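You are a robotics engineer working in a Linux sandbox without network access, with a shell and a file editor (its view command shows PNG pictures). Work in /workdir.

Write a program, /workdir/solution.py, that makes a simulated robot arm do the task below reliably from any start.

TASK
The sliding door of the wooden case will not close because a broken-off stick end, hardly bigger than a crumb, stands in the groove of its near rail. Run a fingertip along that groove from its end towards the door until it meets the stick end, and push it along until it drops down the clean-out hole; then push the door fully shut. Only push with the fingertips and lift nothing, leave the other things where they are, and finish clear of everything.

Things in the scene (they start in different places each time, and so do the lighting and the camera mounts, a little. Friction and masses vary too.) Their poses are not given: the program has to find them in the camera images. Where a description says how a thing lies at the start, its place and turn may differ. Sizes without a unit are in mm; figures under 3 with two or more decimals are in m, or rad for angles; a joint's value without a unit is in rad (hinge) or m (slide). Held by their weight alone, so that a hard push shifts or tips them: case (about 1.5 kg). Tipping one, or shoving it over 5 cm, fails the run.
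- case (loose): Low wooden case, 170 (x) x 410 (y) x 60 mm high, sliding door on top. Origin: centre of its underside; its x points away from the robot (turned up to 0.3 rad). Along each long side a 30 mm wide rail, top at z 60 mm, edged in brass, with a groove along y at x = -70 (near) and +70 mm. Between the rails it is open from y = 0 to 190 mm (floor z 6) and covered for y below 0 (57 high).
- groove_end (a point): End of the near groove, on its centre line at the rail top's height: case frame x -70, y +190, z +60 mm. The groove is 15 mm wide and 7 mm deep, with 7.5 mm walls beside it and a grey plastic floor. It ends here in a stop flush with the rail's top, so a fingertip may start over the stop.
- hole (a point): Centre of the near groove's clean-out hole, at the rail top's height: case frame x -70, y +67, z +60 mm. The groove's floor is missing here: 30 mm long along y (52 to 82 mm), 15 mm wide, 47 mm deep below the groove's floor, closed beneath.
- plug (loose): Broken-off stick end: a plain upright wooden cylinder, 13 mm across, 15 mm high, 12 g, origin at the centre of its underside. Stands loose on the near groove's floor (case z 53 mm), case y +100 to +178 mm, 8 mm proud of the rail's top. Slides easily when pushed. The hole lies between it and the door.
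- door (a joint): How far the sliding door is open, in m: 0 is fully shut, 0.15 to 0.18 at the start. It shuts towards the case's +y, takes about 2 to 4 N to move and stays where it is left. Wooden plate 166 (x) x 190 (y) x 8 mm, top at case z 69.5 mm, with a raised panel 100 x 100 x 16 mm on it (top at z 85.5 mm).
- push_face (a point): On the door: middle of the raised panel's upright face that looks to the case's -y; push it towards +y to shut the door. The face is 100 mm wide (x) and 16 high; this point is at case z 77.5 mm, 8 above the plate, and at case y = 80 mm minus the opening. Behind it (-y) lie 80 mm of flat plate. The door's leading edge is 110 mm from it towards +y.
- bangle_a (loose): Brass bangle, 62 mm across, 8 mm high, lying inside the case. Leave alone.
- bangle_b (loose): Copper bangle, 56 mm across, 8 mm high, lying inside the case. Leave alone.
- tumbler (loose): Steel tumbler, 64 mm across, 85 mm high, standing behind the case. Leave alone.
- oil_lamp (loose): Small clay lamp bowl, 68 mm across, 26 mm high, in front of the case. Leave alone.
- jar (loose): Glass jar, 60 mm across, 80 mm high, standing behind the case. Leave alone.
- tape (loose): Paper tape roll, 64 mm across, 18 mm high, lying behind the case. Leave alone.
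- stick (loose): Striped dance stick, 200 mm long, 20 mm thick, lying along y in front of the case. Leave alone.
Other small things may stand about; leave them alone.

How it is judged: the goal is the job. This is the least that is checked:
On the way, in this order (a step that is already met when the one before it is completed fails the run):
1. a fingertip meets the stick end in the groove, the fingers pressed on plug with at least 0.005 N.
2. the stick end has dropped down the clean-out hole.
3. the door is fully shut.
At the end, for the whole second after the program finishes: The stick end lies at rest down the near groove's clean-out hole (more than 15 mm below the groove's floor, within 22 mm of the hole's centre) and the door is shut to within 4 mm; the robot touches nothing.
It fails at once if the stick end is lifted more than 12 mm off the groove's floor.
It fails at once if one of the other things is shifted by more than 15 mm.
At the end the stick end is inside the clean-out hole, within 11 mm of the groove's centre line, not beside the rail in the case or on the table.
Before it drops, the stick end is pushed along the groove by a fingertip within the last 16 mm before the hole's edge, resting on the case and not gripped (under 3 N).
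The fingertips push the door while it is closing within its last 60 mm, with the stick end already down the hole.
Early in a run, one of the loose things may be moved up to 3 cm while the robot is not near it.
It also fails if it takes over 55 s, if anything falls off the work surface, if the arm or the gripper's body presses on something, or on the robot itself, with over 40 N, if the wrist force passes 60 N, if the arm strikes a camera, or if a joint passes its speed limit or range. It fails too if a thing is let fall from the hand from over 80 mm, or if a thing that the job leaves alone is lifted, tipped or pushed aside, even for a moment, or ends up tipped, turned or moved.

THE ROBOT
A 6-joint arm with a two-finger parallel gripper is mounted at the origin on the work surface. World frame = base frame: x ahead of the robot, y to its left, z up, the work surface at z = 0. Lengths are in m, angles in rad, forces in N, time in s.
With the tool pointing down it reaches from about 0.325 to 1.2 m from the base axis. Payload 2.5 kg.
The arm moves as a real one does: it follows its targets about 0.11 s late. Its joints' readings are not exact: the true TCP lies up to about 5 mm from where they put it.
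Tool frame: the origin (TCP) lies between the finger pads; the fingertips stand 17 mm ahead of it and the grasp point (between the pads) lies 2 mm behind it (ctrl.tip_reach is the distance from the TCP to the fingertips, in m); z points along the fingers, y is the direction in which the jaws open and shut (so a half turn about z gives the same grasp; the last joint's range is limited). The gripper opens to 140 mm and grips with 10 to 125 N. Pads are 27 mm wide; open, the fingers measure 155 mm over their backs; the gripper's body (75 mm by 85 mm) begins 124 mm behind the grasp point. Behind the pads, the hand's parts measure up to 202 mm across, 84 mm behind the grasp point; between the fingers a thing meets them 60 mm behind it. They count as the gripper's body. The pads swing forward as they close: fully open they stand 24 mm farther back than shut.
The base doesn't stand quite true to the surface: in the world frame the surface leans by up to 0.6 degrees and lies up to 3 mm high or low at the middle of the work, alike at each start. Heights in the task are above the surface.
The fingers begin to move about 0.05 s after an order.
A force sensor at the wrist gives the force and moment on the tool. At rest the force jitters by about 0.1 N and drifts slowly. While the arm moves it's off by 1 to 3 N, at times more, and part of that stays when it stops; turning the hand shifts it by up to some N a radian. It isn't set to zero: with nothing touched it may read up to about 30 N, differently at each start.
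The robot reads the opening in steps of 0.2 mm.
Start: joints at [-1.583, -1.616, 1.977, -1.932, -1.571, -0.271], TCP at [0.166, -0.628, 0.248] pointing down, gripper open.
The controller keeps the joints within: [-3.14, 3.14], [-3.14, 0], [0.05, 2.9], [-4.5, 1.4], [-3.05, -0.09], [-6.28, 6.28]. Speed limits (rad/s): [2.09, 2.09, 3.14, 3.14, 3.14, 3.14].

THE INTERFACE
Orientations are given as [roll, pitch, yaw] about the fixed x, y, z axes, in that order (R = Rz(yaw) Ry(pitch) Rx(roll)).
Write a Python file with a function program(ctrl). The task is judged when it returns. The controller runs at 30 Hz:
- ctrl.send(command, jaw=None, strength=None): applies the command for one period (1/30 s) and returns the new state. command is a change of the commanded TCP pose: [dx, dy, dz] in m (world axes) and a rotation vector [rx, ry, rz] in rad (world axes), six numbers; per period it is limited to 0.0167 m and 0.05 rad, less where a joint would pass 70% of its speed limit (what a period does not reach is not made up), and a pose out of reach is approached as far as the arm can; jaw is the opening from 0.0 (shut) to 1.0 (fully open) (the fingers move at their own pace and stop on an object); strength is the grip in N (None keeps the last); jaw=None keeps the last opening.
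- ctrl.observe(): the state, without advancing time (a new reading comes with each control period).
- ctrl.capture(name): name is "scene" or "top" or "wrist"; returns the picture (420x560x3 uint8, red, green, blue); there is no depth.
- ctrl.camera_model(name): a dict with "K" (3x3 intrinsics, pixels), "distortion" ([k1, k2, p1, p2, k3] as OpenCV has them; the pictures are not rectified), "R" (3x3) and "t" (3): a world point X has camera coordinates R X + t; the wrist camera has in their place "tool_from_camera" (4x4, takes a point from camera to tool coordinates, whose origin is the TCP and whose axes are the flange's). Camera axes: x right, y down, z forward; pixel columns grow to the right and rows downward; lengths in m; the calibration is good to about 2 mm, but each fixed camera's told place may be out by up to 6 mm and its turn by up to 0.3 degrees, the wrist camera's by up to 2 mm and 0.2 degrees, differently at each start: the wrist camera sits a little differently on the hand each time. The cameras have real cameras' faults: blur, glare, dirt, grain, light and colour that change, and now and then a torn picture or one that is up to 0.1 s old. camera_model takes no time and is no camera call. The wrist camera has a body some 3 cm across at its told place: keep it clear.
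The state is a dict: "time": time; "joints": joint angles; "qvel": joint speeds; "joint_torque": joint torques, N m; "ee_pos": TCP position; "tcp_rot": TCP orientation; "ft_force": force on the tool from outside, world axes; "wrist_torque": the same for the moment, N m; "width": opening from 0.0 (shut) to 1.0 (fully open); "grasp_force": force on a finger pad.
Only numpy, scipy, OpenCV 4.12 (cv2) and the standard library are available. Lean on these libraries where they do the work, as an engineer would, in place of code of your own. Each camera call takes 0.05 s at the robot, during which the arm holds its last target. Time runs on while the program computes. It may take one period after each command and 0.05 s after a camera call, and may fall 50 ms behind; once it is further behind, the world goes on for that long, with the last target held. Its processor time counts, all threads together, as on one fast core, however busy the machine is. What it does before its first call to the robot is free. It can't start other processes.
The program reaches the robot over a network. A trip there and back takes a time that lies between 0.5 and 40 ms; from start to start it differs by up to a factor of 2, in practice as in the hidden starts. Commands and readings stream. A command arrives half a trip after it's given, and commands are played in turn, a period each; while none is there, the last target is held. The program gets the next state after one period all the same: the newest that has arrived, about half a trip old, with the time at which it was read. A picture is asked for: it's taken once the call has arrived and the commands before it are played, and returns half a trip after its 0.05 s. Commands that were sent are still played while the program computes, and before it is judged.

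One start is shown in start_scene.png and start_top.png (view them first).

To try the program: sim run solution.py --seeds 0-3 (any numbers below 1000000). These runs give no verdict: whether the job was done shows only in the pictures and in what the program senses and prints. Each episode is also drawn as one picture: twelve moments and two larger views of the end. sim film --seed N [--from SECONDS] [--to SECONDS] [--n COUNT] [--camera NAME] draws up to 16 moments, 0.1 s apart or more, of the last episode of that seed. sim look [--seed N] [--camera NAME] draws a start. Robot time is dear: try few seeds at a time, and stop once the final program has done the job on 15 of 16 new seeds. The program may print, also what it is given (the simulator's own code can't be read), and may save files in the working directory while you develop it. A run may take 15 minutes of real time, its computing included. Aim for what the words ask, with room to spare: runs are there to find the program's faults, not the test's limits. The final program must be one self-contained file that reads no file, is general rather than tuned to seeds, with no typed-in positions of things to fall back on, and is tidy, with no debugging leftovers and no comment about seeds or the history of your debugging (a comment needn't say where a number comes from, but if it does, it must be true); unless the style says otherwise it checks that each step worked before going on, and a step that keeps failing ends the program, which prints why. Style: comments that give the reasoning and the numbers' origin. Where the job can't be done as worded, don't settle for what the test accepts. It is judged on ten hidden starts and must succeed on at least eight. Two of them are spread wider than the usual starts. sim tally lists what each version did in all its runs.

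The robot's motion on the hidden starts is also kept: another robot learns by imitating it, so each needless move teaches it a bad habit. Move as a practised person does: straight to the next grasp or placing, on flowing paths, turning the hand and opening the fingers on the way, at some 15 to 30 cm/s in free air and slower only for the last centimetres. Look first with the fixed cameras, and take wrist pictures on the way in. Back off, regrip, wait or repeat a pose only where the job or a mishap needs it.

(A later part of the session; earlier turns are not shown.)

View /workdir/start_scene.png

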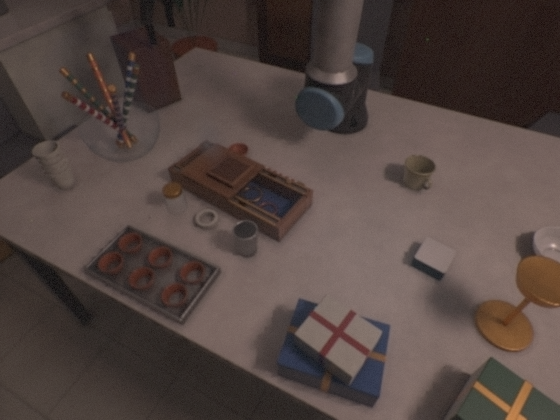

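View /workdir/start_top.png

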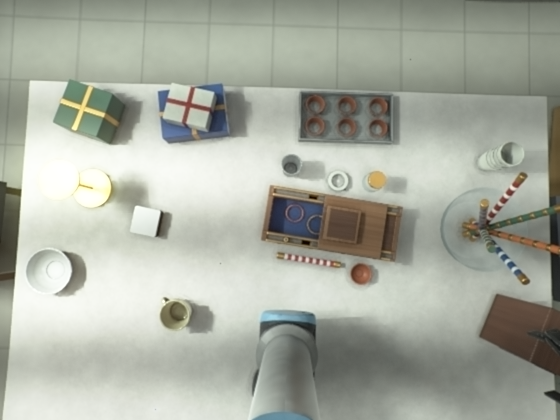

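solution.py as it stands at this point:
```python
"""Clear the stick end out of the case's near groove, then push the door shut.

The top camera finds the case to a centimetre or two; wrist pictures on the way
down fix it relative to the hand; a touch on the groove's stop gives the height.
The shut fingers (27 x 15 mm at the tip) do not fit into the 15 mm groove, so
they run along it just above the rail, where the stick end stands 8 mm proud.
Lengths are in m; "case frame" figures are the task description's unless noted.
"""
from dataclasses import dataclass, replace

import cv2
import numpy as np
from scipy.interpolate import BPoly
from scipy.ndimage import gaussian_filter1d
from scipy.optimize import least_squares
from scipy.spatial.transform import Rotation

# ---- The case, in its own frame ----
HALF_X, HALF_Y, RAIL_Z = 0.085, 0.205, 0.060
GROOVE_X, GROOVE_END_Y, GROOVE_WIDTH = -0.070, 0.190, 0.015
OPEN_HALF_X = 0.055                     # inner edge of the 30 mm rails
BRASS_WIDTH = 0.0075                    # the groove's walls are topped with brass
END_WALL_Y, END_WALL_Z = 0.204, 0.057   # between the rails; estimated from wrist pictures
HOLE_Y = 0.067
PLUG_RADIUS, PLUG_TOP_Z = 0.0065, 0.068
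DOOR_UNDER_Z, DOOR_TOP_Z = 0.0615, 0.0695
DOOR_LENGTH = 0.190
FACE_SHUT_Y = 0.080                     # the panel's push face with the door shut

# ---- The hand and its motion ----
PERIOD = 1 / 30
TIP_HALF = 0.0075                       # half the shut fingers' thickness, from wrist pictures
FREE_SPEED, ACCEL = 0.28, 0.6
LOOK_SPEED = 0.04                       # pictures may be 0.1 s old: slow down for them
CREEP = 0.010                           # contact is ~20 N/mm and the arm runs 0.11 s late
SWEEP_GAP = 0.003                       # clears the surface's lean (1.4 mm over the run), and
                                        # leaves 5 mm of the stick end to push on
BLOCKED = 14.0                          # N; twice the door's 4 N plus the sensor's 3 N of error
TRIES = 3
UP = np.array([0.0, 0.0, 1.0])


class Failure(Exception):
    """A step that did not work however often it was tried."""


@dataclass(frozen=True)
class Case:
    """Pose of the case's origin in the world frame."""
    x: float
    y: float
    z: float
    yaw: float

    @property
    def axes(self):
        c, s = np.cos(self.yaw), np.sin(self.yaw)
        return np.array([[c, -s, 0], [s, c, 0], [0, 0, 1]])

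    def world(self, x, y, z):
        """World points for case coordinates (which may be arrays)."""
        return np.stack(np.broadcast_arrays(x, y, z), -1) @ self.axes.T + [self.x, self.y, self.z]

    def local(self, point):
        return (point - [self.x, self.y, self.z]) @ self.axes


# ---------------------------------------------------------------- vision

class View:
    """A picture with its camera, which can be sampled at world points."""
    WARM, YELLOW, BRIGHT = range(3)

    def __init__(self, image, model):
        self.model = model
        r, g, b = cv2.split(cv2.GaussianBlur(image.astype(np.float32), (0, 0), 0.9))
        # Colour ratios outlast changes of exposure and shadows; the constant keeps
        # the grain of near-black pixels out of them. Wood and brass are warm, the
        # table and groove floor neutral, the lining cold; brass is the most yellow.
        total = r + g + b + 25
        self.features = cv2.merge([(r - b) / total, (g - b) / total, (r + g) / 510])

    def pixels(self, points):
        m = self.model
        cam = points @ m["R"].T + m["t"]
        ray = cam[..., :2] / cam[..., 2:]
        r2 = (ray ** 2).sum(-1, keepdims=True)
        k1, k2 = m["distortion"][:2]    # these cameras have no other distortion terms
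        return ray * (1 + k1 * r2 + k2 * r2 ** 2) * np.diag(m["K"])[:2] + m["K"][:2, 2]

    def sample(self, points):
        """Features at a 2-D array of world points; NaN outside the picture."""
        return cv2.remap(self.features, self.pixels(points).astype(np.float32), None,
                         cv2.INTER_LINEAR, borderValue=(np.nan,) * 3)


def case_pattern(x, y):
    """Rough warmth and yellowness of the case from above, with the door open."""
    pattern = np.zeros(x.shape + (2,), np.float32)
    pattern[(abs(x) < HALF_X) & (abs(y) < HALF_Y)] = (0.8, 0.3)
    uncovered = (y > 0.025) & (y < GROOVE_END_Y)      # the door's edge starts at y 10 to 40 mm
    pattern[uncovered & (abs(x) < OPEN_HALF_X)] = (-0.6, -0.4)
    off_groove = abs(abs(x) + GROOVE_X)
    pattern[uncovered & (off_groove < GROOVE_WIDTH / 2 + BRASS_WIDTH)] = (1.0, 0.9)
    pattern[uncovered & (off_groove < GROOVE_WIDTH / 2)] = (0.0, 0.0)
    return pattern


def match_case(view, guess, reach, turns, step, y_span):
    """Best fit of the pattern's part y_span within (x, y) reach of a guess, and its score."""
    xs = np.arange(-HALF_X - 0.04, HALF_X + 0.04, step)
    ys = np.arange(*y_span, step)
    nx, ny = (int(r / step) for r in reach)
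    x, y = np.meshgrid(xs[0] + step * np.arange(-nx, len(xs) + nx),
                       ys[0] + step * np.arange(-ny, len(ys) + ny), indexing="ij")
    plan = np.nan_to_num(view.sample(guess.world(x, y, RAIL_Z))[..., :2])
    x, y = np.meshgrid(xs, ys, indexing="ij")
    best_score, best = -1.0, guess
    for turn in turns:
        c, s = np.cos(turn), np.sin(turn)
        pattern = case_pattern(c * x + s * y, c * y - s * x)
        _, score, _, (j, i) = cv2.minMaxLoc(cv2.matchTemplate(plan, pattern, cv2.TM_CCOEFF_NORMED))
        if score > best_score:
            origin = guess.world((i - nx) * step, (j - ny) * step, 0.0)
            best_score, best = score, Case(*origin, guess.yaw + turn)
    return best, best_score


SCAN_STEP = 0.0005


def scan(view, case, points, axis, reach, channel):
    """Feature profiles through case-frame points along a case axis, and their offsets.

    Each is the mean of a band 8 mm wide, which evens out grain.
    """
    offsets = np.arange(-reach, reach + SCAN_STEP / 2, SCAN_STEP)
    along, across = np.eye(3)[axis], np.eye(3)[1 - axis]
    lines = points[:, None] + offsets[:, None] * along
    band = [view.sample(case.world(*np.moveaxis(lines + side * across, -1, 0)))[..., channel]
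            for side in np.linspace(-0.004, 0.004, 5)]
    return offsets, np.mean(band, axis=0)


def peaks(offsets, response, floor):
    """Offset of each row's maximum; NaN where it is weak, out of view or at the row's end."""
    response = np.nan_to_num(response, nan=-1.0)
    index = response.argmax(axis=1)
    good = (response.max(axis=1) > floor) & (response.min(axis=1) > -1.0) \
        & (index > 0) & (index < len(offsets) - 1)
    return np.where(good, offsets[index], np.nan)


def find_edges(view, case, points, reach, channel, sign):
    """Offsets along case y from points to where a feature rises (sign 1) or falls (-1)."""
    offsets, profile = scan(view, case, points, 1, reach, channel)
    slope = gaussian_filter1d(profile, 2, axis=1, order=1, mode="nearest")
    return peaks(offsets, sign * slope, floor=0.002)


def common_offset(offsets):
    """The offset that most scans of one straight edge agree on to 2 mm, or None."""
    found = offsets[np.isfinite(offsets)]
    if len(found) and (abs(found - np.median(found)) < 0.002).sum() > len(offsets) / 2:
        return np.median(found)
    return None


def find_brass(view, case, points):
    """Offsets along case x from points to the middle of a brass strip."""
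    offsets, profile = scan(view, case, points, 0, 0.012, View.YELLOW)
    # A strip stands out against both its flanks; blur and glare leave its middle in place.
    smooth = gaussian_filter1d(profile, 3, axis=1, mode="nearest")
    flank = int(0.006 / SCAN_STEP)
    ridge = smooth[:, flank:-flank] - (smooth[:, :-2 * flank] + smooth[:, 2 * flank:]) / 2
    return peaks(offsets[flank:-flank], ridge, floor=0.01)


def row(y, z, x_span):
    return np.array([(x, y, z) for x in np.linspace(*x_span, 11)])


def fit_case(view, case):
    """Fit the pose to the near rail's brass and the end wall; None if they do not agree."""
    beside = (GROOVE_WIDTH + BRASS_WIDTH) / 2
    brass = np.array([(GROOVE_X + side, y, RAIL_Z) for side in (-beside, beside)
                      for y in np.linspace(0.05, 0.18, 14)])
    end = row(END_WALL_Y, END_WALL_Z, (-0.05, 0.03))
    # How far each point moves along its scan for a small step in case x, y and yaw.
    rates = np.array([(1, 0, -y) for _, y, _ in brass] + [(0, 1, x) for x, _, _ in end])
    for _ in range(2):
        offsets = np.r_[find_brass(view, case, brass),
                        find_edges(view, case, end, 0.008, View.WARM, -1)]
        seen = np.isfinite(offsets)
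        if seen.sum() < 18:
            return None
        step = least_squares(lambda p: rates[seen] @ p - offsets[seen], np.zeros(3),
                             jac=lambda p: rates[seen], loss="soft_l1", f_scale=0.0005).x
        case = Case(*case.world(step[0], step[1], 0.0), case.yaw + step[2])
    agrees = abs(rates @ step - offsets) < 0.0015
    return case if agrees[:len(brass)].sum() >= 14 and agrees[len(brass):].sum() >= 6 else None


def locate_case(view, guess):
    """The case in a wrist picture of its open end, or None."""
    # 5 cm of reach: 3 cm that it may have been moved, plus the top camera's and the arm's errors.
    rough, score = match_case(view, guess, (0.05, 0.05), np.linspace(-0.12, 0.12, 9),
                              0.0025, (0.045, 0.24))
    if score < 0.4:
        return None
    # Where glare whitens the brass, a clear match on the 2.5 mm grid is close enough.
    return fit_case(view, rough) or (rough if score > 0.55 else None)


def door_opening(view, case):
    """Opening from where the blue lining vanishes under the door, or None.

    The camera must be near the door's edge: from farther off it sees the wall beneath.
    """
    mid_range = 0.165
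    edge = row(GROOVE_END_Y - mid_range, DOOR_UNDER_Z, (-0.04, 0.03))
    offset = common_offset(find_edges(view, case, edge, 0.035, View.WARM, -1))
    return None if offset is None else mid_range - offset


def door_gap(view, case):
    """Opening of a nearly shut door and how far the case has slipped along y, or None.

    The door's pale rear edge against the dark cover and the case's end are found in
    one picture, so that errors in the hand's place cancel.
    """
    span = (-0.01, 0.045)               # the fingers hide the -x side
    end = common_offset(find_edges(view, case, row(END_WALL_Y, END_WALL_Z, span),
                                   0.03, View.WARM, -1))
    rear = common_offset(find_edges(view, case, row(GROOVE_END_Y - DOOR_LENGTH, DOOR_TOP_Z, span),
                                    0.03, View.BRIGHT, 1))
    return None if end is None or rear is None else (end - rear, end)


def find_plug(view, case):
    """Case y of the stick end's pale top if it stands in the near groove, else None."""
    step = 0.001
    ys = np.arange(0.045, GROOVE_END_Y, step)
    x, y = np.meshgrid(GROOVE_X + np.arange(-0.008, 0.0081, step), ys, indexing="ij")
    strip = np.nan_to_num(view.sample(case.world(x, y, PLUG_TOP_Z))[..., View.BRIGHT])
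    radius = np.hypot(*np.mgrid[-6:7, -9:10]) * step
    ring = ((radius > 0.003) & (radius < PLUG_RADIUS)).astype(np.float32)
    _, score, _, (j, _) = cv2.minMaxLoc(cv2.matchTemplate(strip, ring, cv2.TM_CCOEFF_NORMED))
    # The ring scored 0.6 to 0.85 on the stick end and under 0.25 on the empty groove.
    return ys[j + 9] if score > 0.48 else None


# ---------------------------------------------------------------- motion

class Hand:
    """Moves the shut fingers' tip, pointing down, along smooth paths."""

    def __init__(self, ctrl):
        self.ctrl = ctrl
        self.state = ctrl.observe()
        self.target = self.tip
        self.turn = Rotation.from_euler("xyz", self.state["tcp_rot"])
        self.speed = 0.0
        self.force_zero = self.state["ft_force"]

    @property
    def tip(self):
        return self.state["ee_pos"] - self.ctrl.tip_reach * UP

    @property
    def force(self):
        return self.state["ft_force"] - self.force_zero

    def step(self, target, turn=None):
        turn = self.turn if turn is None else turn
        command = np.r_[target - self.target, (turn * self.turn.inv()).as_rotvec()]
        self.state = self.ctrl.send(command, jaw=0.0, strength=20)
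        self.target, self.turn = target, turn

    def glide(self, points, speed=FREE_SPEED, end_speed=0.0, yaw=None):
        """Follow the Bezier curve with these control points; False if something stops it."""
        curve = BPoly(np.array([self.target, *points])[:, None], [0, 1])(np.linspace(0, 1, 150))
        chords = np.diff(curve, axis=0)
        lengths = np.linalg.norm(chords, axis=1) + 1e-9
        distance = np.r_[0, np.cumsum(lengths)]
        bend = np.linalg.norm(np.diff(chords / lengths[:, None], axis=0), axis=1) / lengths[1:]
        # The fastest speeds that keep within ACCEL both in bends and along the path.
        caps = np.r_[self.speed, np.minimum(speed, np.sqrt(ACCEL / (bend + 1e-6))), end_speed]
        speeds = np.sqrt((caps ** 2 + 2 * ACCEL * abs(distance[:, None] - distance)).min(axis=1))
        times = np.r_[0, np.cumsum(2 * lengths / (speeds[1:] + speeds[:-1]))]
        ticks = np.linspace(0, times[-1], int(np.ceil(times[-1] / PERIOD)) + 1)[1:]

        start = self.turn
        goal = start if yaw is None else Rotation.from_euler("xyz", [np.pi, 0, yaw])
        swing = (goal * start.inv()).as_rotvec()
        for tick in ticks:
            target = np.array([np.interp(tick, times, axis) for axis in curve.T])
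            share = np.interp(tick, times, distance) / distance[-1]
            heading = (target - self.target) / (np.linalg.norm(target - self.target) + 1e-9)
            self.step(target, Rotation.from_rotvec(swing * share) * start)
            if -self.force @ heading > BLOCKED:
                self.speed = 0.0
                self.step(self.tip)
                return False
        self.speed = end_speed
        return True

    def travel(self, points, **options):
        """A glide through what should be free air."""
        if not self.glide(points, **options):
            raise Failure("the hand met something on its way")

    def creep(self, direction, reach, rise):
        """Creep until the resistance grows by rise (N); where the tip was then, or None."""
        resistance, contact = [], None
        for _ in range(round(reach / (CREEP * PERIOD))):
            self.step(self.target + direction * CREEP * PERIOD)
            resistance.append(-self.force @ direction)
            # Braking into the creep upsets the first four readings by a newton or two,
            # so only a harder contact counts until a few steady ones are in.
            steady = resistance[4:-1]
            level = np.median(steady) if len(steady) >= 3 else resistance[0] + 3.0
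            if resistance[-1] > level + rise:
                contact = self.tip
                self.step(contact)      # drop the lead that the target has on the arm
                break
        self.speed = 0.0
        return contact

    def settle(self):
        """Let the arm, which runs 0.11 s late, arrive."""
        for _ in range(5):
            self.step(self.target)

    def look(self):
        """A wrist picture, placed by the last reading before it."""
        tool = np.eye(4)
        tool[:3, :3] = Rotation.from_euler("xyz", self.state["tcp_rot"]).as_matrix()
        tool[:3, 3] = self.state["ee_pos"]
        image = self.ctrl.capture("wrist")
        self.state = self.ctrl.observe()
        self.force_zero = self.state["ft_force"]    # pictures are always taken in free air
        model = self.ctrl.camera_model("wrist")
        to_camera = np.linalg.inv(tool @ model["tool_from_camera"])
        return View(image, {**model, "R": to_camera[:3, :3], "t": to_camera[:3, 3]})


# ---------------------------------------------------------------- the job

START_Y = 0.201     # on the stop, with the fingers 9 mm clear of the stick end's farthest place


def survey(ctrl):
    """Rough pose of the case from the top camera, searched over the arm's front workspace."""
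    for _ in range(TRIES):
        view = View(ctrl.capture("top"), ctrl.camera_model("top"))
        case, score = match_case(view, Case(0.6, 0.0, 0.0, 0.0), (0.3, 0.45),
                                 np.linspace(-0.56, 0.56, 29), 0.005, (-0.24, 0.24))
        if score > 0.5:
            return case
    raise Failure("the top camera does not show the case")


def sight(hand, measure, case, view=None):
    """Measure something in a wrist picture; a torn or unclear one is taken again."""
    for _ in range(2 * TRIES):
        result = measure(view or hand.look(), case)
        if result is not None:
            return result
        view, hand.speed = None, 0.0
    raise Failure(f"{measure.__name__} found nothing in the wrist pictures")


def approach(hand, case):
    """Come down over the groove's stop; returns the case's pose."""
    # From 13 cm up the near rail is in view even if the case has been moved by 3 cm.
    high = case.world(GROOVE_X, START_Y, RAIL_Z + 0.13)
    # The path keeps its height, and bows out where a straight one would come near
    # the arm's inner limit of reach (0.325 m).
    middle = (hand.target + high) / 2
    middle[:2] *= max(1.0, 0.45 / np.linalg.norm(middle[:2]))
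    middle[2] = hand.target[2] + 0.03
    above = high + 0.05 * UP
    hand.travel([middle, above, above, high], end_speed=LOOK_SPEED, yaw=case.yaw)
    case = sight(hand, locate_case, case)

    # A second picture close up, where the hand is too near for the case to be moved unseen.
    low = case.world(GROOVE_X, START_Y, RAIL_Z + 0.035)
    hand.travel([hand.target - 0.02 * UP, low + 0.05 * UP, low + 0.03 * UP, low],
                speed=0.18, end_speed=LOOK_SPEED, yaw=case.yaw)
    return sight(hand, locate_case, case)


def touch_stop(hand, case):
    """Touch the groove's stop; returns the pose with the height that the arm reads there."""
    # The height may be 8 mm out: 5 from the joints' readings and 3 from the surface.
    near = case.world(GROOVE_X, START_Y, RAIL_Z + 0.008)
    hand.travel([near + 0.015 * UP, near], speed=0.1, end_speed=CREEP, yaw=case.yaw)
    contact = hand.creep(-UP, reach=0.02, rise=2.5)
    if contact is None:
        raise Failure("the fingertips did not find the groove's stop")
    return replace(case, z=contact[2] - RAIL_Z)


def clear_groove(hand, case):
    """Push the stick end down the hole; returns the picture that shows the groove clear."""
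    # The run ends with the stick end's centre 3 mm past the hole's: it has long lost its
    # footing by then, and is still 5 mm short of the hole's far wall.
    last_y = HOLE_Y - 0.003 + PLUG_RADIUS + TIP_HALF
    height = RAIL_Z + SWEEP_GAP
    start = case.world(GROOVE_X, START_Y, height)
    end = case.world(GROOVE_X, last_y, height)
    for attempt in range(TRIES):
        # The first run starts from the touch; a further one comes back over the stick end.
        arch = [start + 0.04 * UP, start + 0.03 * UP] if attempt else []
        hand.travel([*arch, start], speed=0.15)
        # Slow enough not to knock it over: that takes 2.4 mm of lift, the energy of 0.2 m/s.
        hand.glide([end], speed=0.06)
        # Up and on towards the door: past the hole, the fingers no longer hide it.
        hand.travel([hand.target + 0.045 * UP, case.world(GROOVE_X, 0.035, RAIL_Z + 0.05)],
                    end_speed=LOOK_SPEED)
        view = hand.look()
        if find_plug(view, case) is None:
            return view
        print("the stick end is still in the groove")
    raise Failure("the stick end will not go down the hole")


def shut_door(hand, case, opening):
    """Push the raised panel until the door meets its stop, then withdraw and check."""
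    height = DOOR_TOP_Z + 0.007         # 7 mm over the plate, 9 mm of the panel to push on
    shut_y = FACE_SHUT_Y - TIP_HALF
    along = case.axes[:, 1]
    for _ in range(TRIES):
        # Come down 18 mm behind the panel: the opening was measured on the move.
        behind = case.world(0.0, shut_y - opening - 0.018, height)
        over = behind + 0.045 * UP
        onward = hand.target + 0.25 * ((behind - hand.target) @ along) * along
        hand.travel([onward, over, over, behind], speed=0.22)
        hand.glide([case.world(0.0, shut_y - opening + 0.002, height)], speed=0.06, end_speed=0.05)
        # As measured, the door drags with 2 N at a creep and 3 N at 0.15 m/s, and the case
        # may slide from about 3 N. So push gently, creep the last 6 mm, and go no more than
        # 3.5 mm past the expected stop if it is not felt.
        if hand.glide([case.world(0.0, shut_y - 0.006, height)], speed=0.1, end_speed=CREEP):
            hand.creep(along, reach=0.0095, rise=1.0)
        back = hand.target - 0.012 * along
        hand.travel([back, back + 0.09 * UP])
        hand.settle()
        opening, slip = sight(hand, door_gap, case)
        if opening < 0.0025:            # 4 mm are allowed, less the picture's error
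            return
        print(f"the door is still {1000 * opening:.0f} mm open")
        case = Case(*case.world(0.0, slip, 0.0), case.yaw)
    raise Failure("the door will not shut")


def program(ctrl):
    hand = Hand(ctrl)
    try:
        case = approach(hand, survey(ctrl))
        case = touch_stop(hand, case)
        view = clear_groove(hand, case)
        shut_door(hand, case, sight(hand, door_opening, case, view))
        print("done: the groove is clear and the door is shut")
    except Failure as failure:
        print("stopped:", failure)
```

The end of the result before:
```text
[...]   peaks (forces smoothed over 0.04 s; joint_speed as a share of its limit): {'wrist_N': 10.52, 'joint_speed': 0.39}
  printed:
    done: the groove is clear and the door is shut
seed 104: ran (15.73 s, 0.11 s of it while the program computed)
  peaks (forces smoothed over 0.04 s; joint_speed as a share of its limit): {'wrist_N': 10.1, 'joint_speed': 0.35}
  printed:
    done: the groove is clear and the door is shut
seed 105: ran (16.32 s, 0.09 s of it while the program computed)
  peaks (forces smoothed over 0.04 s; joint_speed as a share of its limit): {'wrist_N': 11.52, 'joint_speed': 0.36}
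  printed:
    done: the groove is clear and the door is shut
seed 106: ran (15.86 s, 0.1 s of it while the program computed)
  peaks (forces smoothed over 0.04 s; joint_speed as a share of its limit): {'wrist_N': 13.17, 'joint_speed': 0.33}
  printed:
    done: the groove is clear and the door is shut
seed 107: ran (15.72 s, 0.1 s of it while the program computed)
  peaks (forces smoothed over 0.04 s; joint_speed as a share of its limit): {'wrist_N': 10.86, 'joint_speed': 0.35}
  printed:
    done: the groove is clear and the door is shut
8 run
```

```bash
cd /workdir; python3 - <<'E'
s=open('solution.py').read()
a='''
    def local(self, point):
        return (point - [self.x, self.y, self.z]) @ self.axes
'''
assert a in s; open('solution.py','w').write(s.replace(a,''))
E
grep -c "\.local" solution.py; sim run solution.py --seeds 108-115 | grep -v drawn
cat > m.py <<'E'
import subprocess,glob,cv2,numpy as np,re
E=[];G=[]
for s in range(100,116):
    im=cv2.imread(sorted(glob.glob(f'pics/film_*_{s}.png'))[-1]); e=cv2.resize(im[675:],(800,300)); cv2.putText(e,str(s),(5,290),0,.8,(0,255,0),2); E.append(e)
    o=subprocess.run(f'sim film --seed {s} --from 7.6 --to 10.4 --n 8 --camera wrist',shell=True,capture_output=True,text=True).stdout
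    g=cv2.imread(re.search(r'/workdir\S+png',o).group()); h=g.shape[0]//2; w=g.shape[1]//4
    G.append(np.hstack([cv2.resize(g[r*h+int(h*.42):r*h+int(h*.68),c*w+int(w*.2):c*w+int(w*.75)],(240,85)) for r in range(2) for c in range(4)]))
cv2.imwrite('pics/ends.png',np.vstack([np.hstack(E[i:i+2]) for i in range(0,16,2)])); cv2.imwrite('pics/gr.png',np.vstack(G))
E
python3 m.py; sim tally
```

View /workdir/pics/ends.png

View /workdir/pics/gr.png

```text
0
seed 108: ran (16.47 s, 0.11 s of it while the program computed)
  peaks (forces smoothed over 0.04 s; joint_speed as a share of its limit): {'wrist_N': 11.95, 'joint_speed': 0.35}
  printed:
    done: the groove is clear and the door is shut
seed 109: ran (16.03 s, 0.11 s of it while the program computed)
  peaks (forces smoothed over 0.04 s; joint_speed as a share of its limit): {'wrist_N': 10.51, 'joint_speed': 0.35}
  printed:
    done: the groove is clear and the door is shut
seed 110: ran (15.77 s, 0.11 s of it while the program computed)
  peaks (forces smoothed over 0.04 s; joint_speed as a share of its limit): {'wrist_N': 9.27, 'joint_speed': 0.4}
  printed:
    done: the groove is clear and the door is shut
seed 111: ran (16.2 s, 0.11 s of it while the program computed)
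  peaks (forces smoothed over 0.04 s; joint_speed as a share of its limit): {'wrist_N': 10.36, 'joint_speed': 0.36}
  printed:
    done: the groove is clear and the door is shut
seed 112: ran (15.93 s, 0.11 s of it while the program computed)
  peaks (forces smoothed over 0.04 s; joint_speed as a share of its limit): {'wrist_N': 11.15, 'joint_speed': 0.35}
  printed:
    done: the groove is clear and the door is shut
seed 113: ran (15.77 s, 0.11 s of it while the program computed)
  peaks (forces smoothed over 0.04 s; joint_speed as a share of its limit): {'wrist_N': 10.5, 'joint_speed': 0.36}
  printed:
    done: the groove is clear and the door is shut
seed 114: ran (15.63 s, 0.11 s of it while the program computed)
  peaks (forces smoothed over 0.04 s; joint_speed as a share of its limit): {'wrist_N': 14.19, 'joint_speed': 0.33}
  printed:
    done: the groove is clear and the door is shut
seed 115: ran (15.87 s, 0.11 s of it while the program computed)
  peaks (forces smoothed over 0.04 s; joint_speed as a share of its limit): {'wrist_N': 11.51, 'joint_speed': 0.35}
  printed:
    done: the groove is clear and the door is shut
8 run
version 1, probe.py: 8 runs, on seeds 0-7; peak wrist force 0 N, highest fall 0 mm, largest shift of a thing to be left alone 0 mm
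version 2, p2.py: 2 runs, on seeds 0-1; peak wrist force 24 N, highest fall 0 mm, largest shift of a thing to be left alone 1 mm
version 3, dev.py: 3 runs, on seeds 0-2; peak wrist force 12 N, highest fall 19 mm, largest shift of a thing to be left alone 2 mm
version 4, dev.py: 6 runs, on seeds 3-8; peak wrist force 16 N, highest fall 24 mm, largest shift of a thing to be left alone 2 mm
version 5, dev.py: 2 runs, on seeds 9-10; peak wrist force 11 N, highest fall 13 mm, largest shift of a thing to be left alone 5 mm
version 6, solution.py: 8 runs, on seeds 100-107; peak wrist force 13 N, highest fall 24 mm, largest shift of a thing to be left alone 1 mm
version 7, solution.py as it stands: 8 runs, on seeds 108-115; peak wrist force 14 N, highest fall 24 mm, largest shift of a thing to be left alone 3 mm
```

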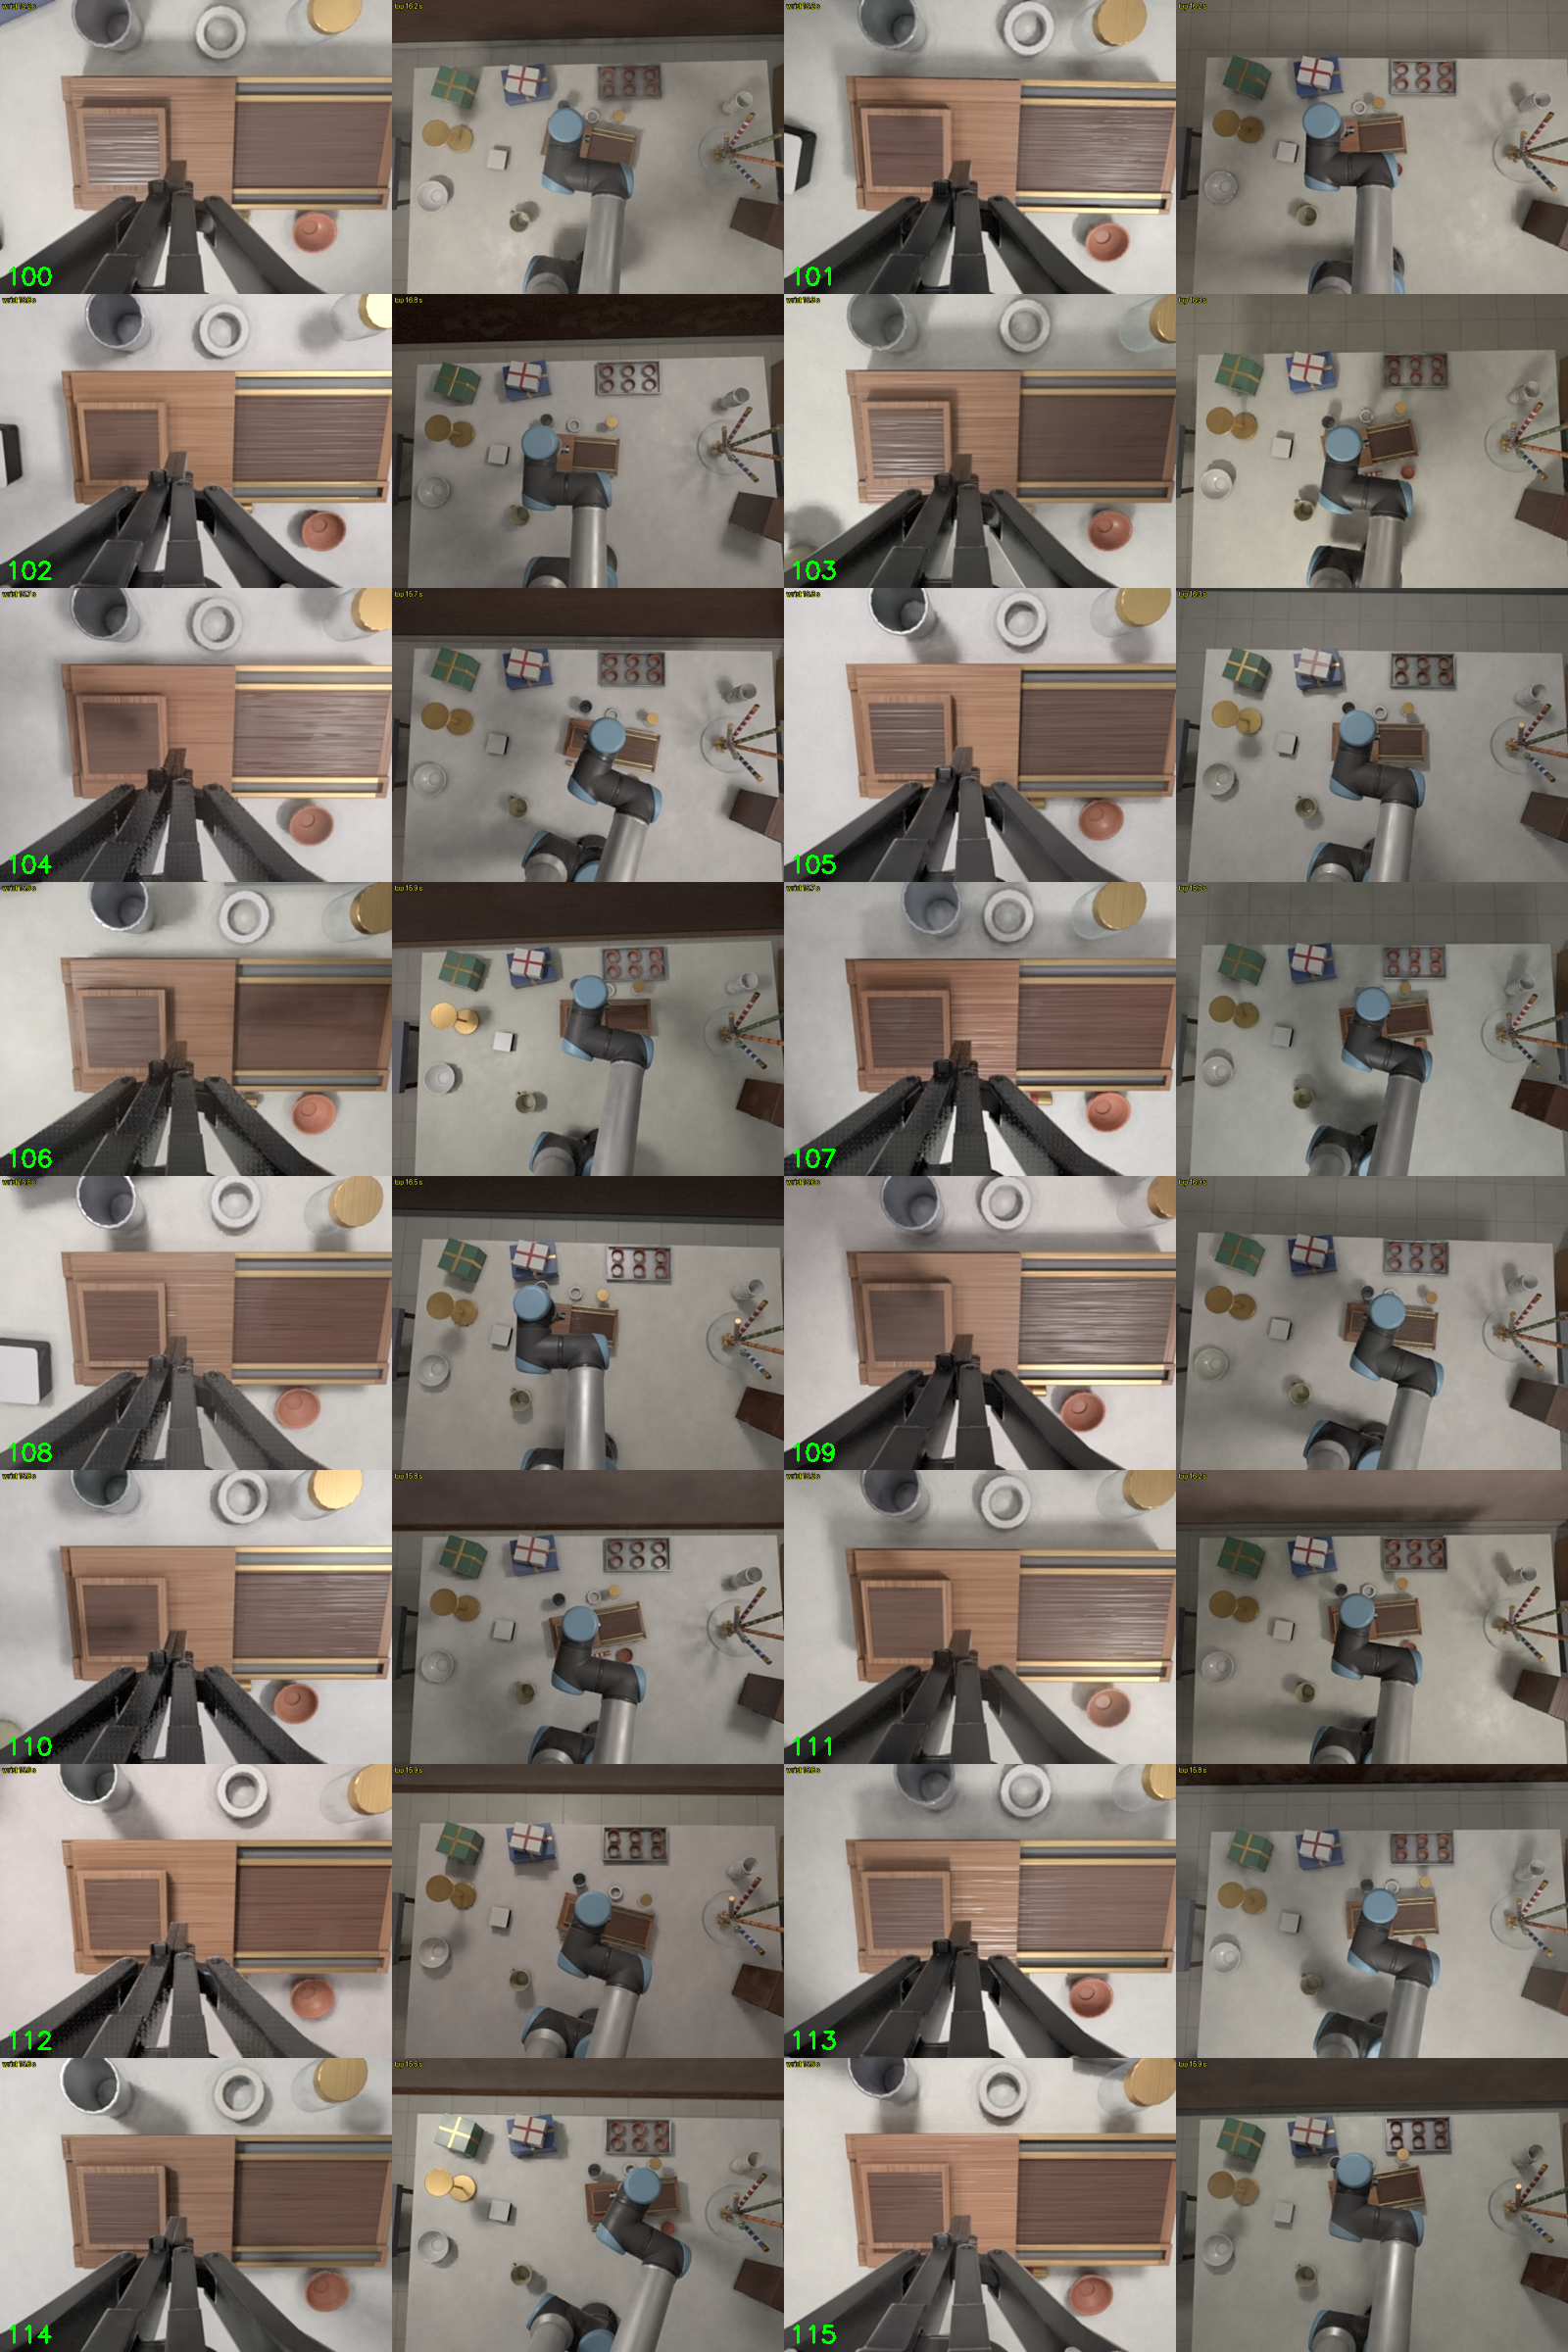

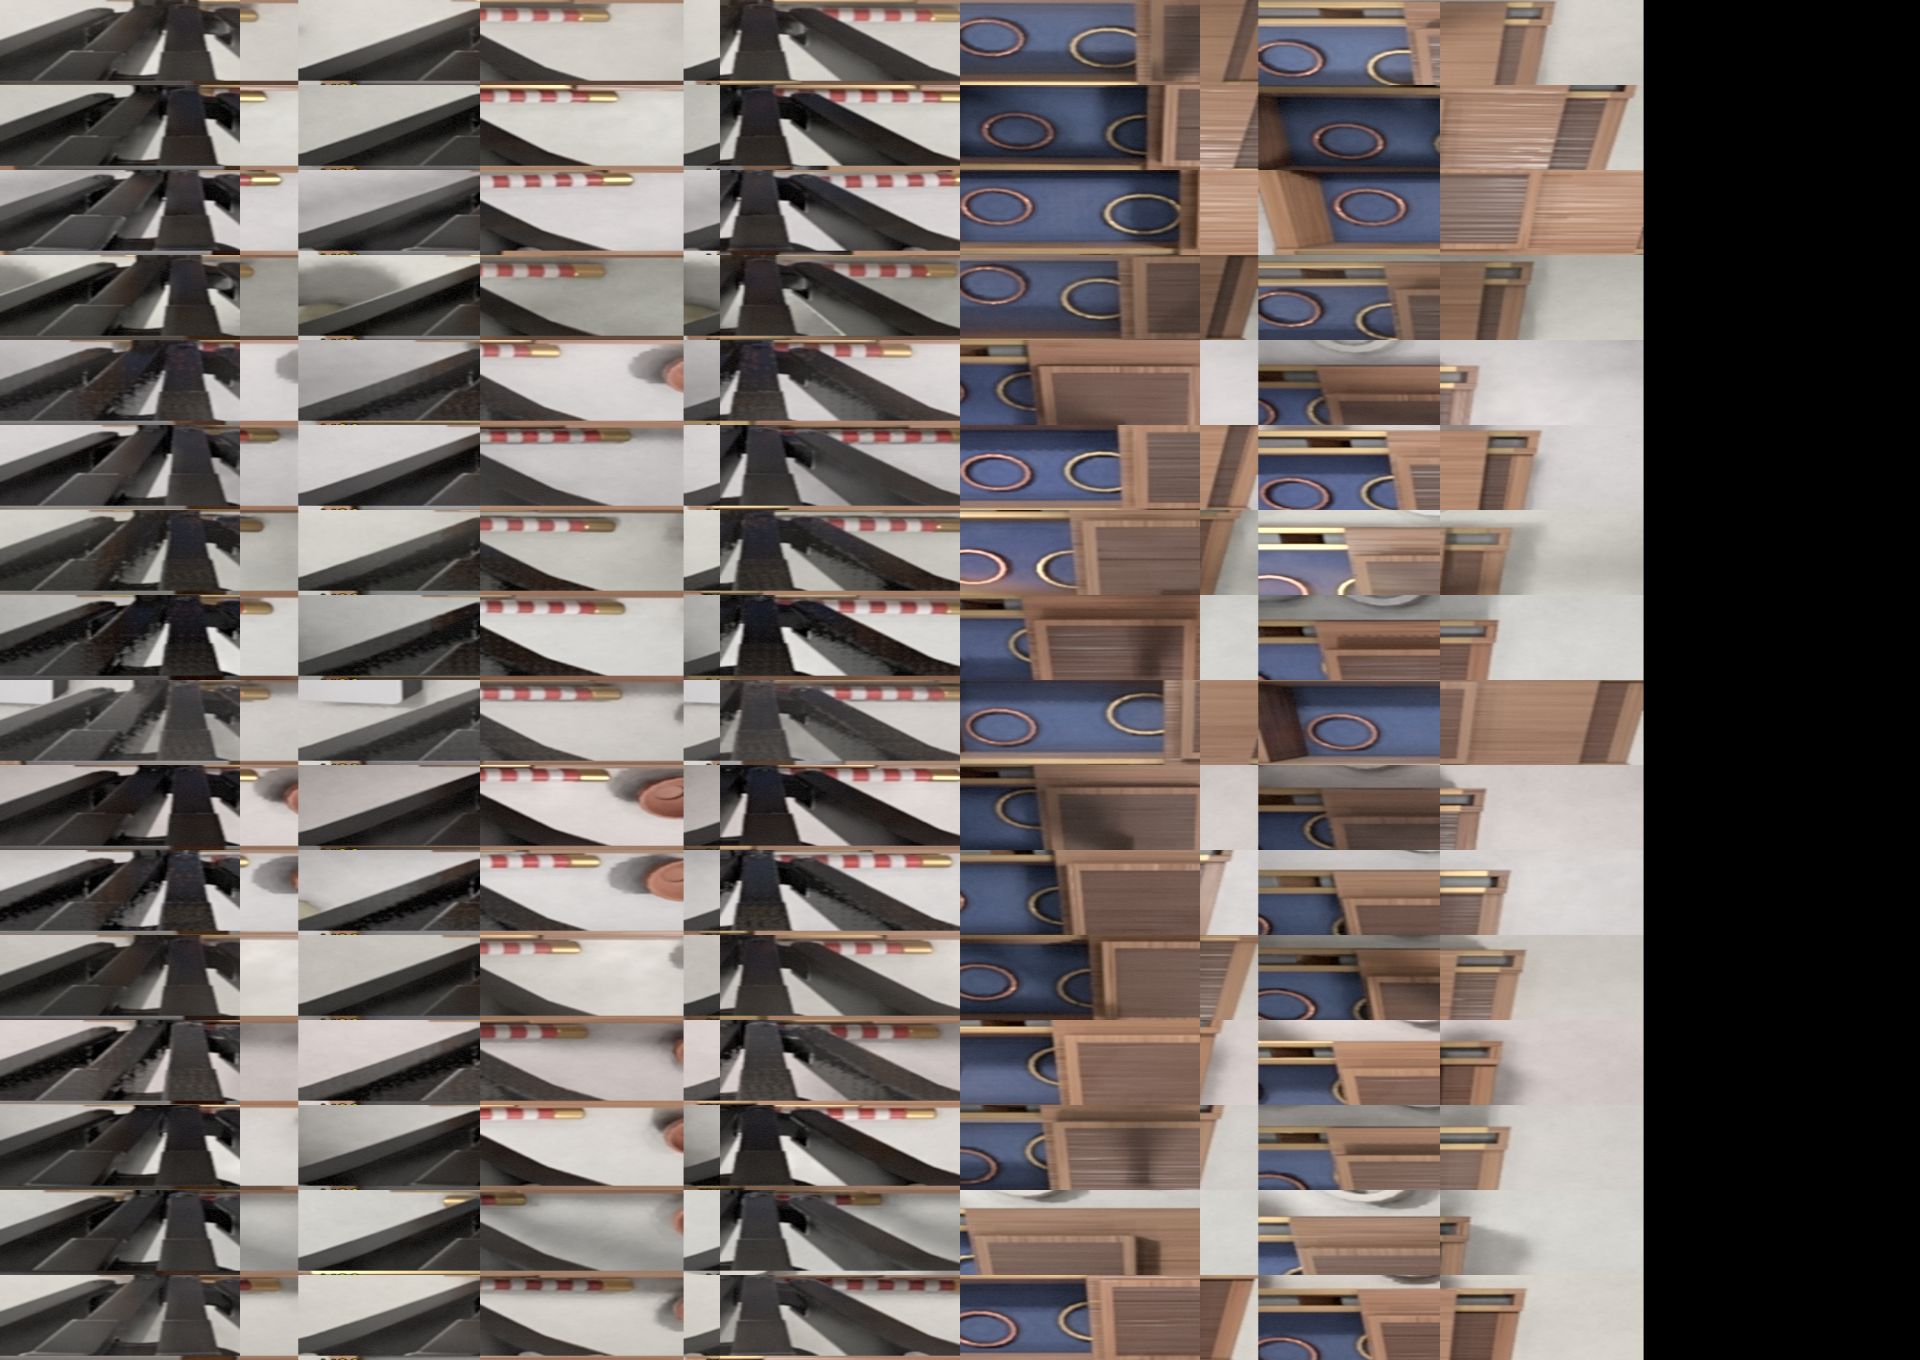

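```bash
cd /workdir; cat > m2.py <<'E'
import subprocess,cv2,numpy as np,re
G=[]
for s in range(100,116):
    o=subprocess.run(f'sim film --seed {s} --from 7.2 --to 10.2 --n 16 --camera wrist',shell=True,capture_output=True,text=True).stdout
    g=cv2.imread(re.search(r'/workdir\S+png',o).group()); h=g.shape[0]//4; w=g.shape[1]//4
    G.append(np.hstack([cv2.resize(g[r*h+108:r*h+153,c*w+115:c*w+185],(126,81),interpolation=cv2.INTER_CUBIC) for r in range(4) for c in range(4)]))
cv2.imwrite('pics/gr.png',np.vstack(G))
E
python3 m2.py
```

View /workdir/pics/gr.png

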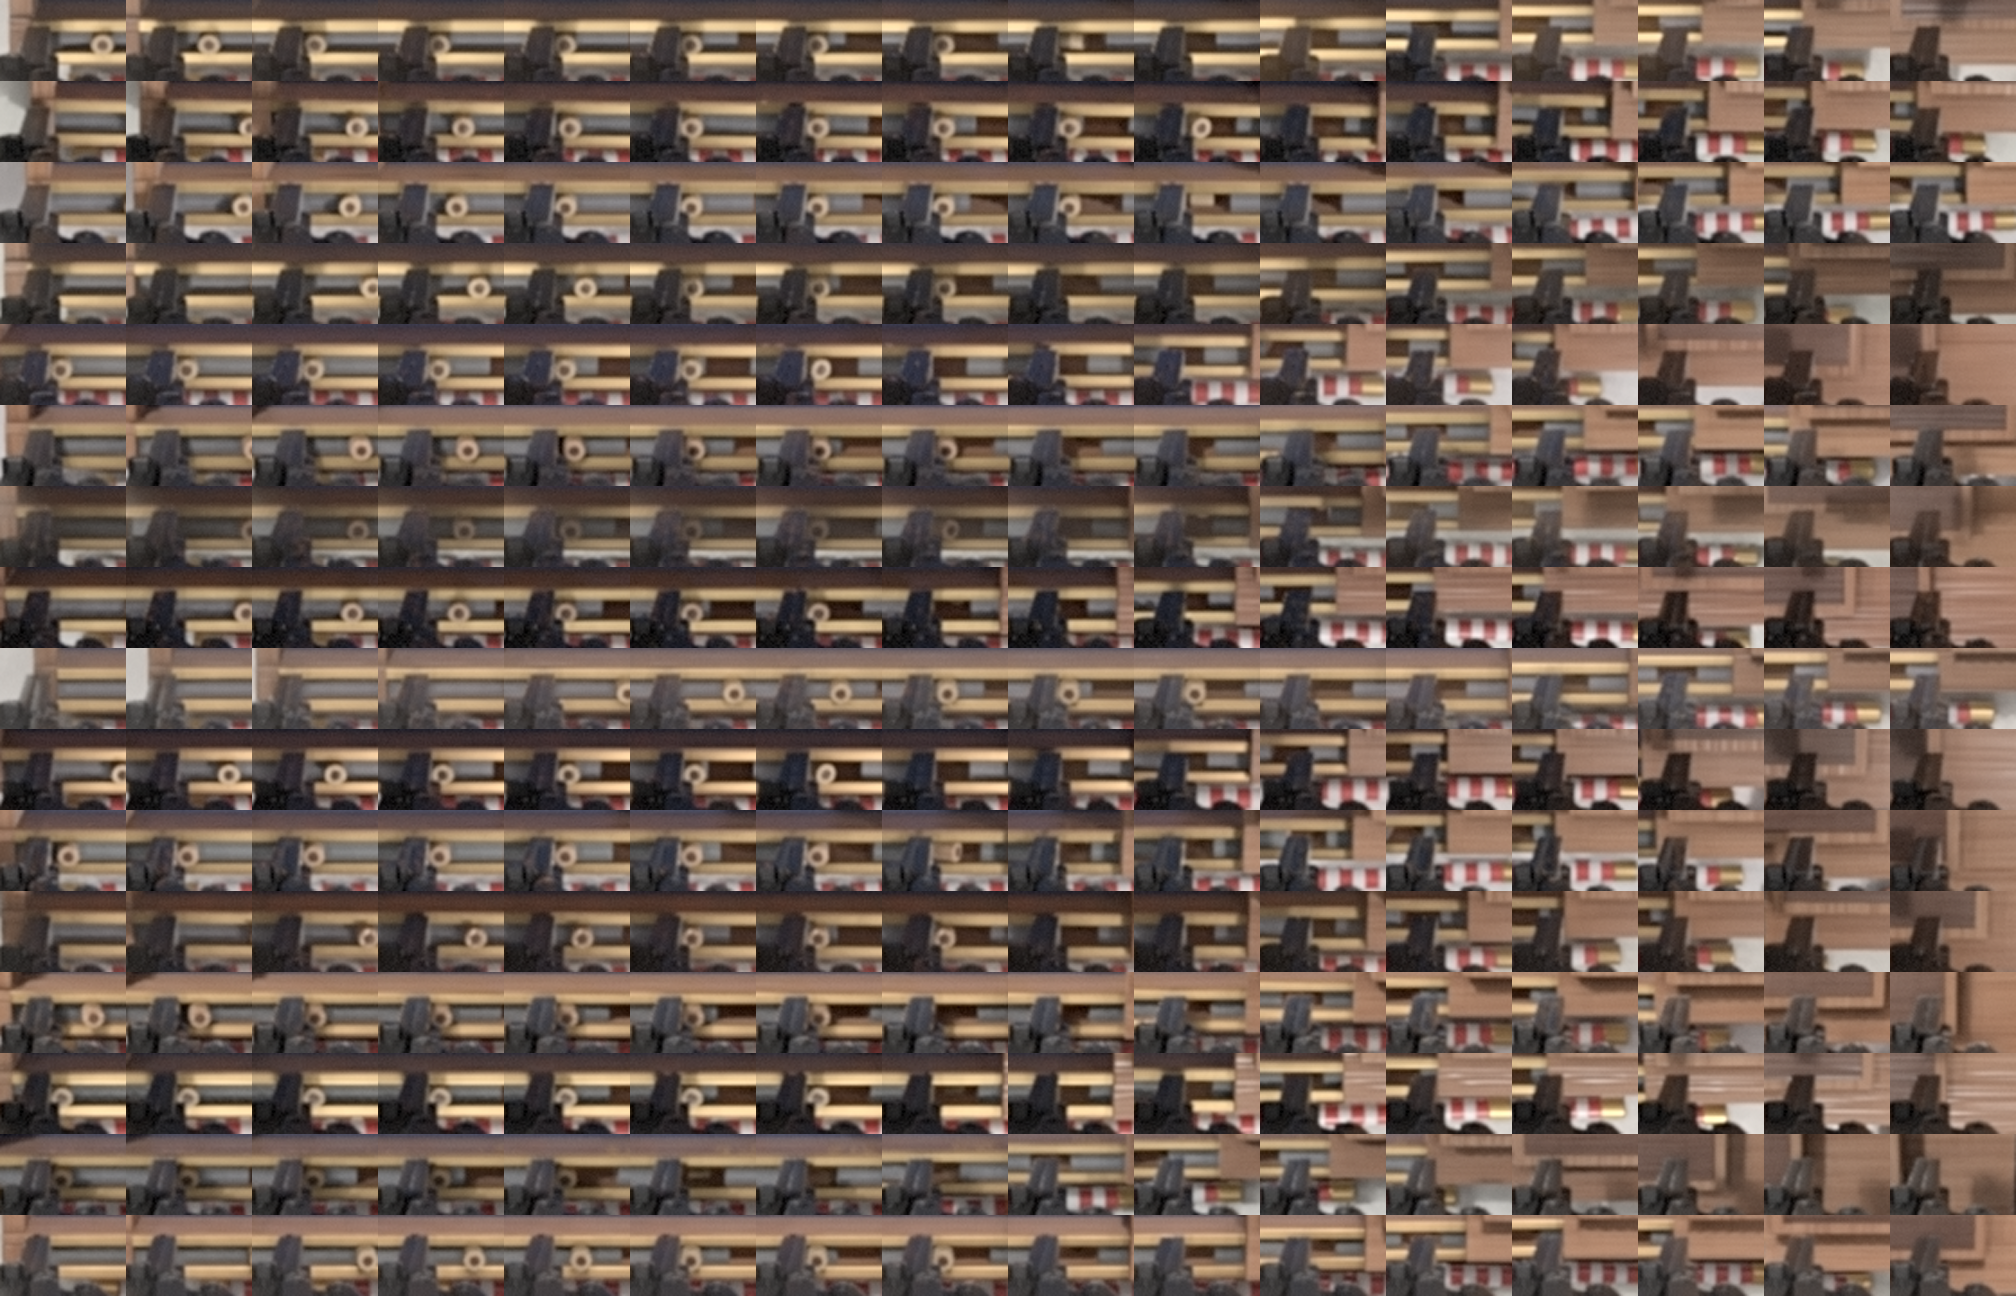

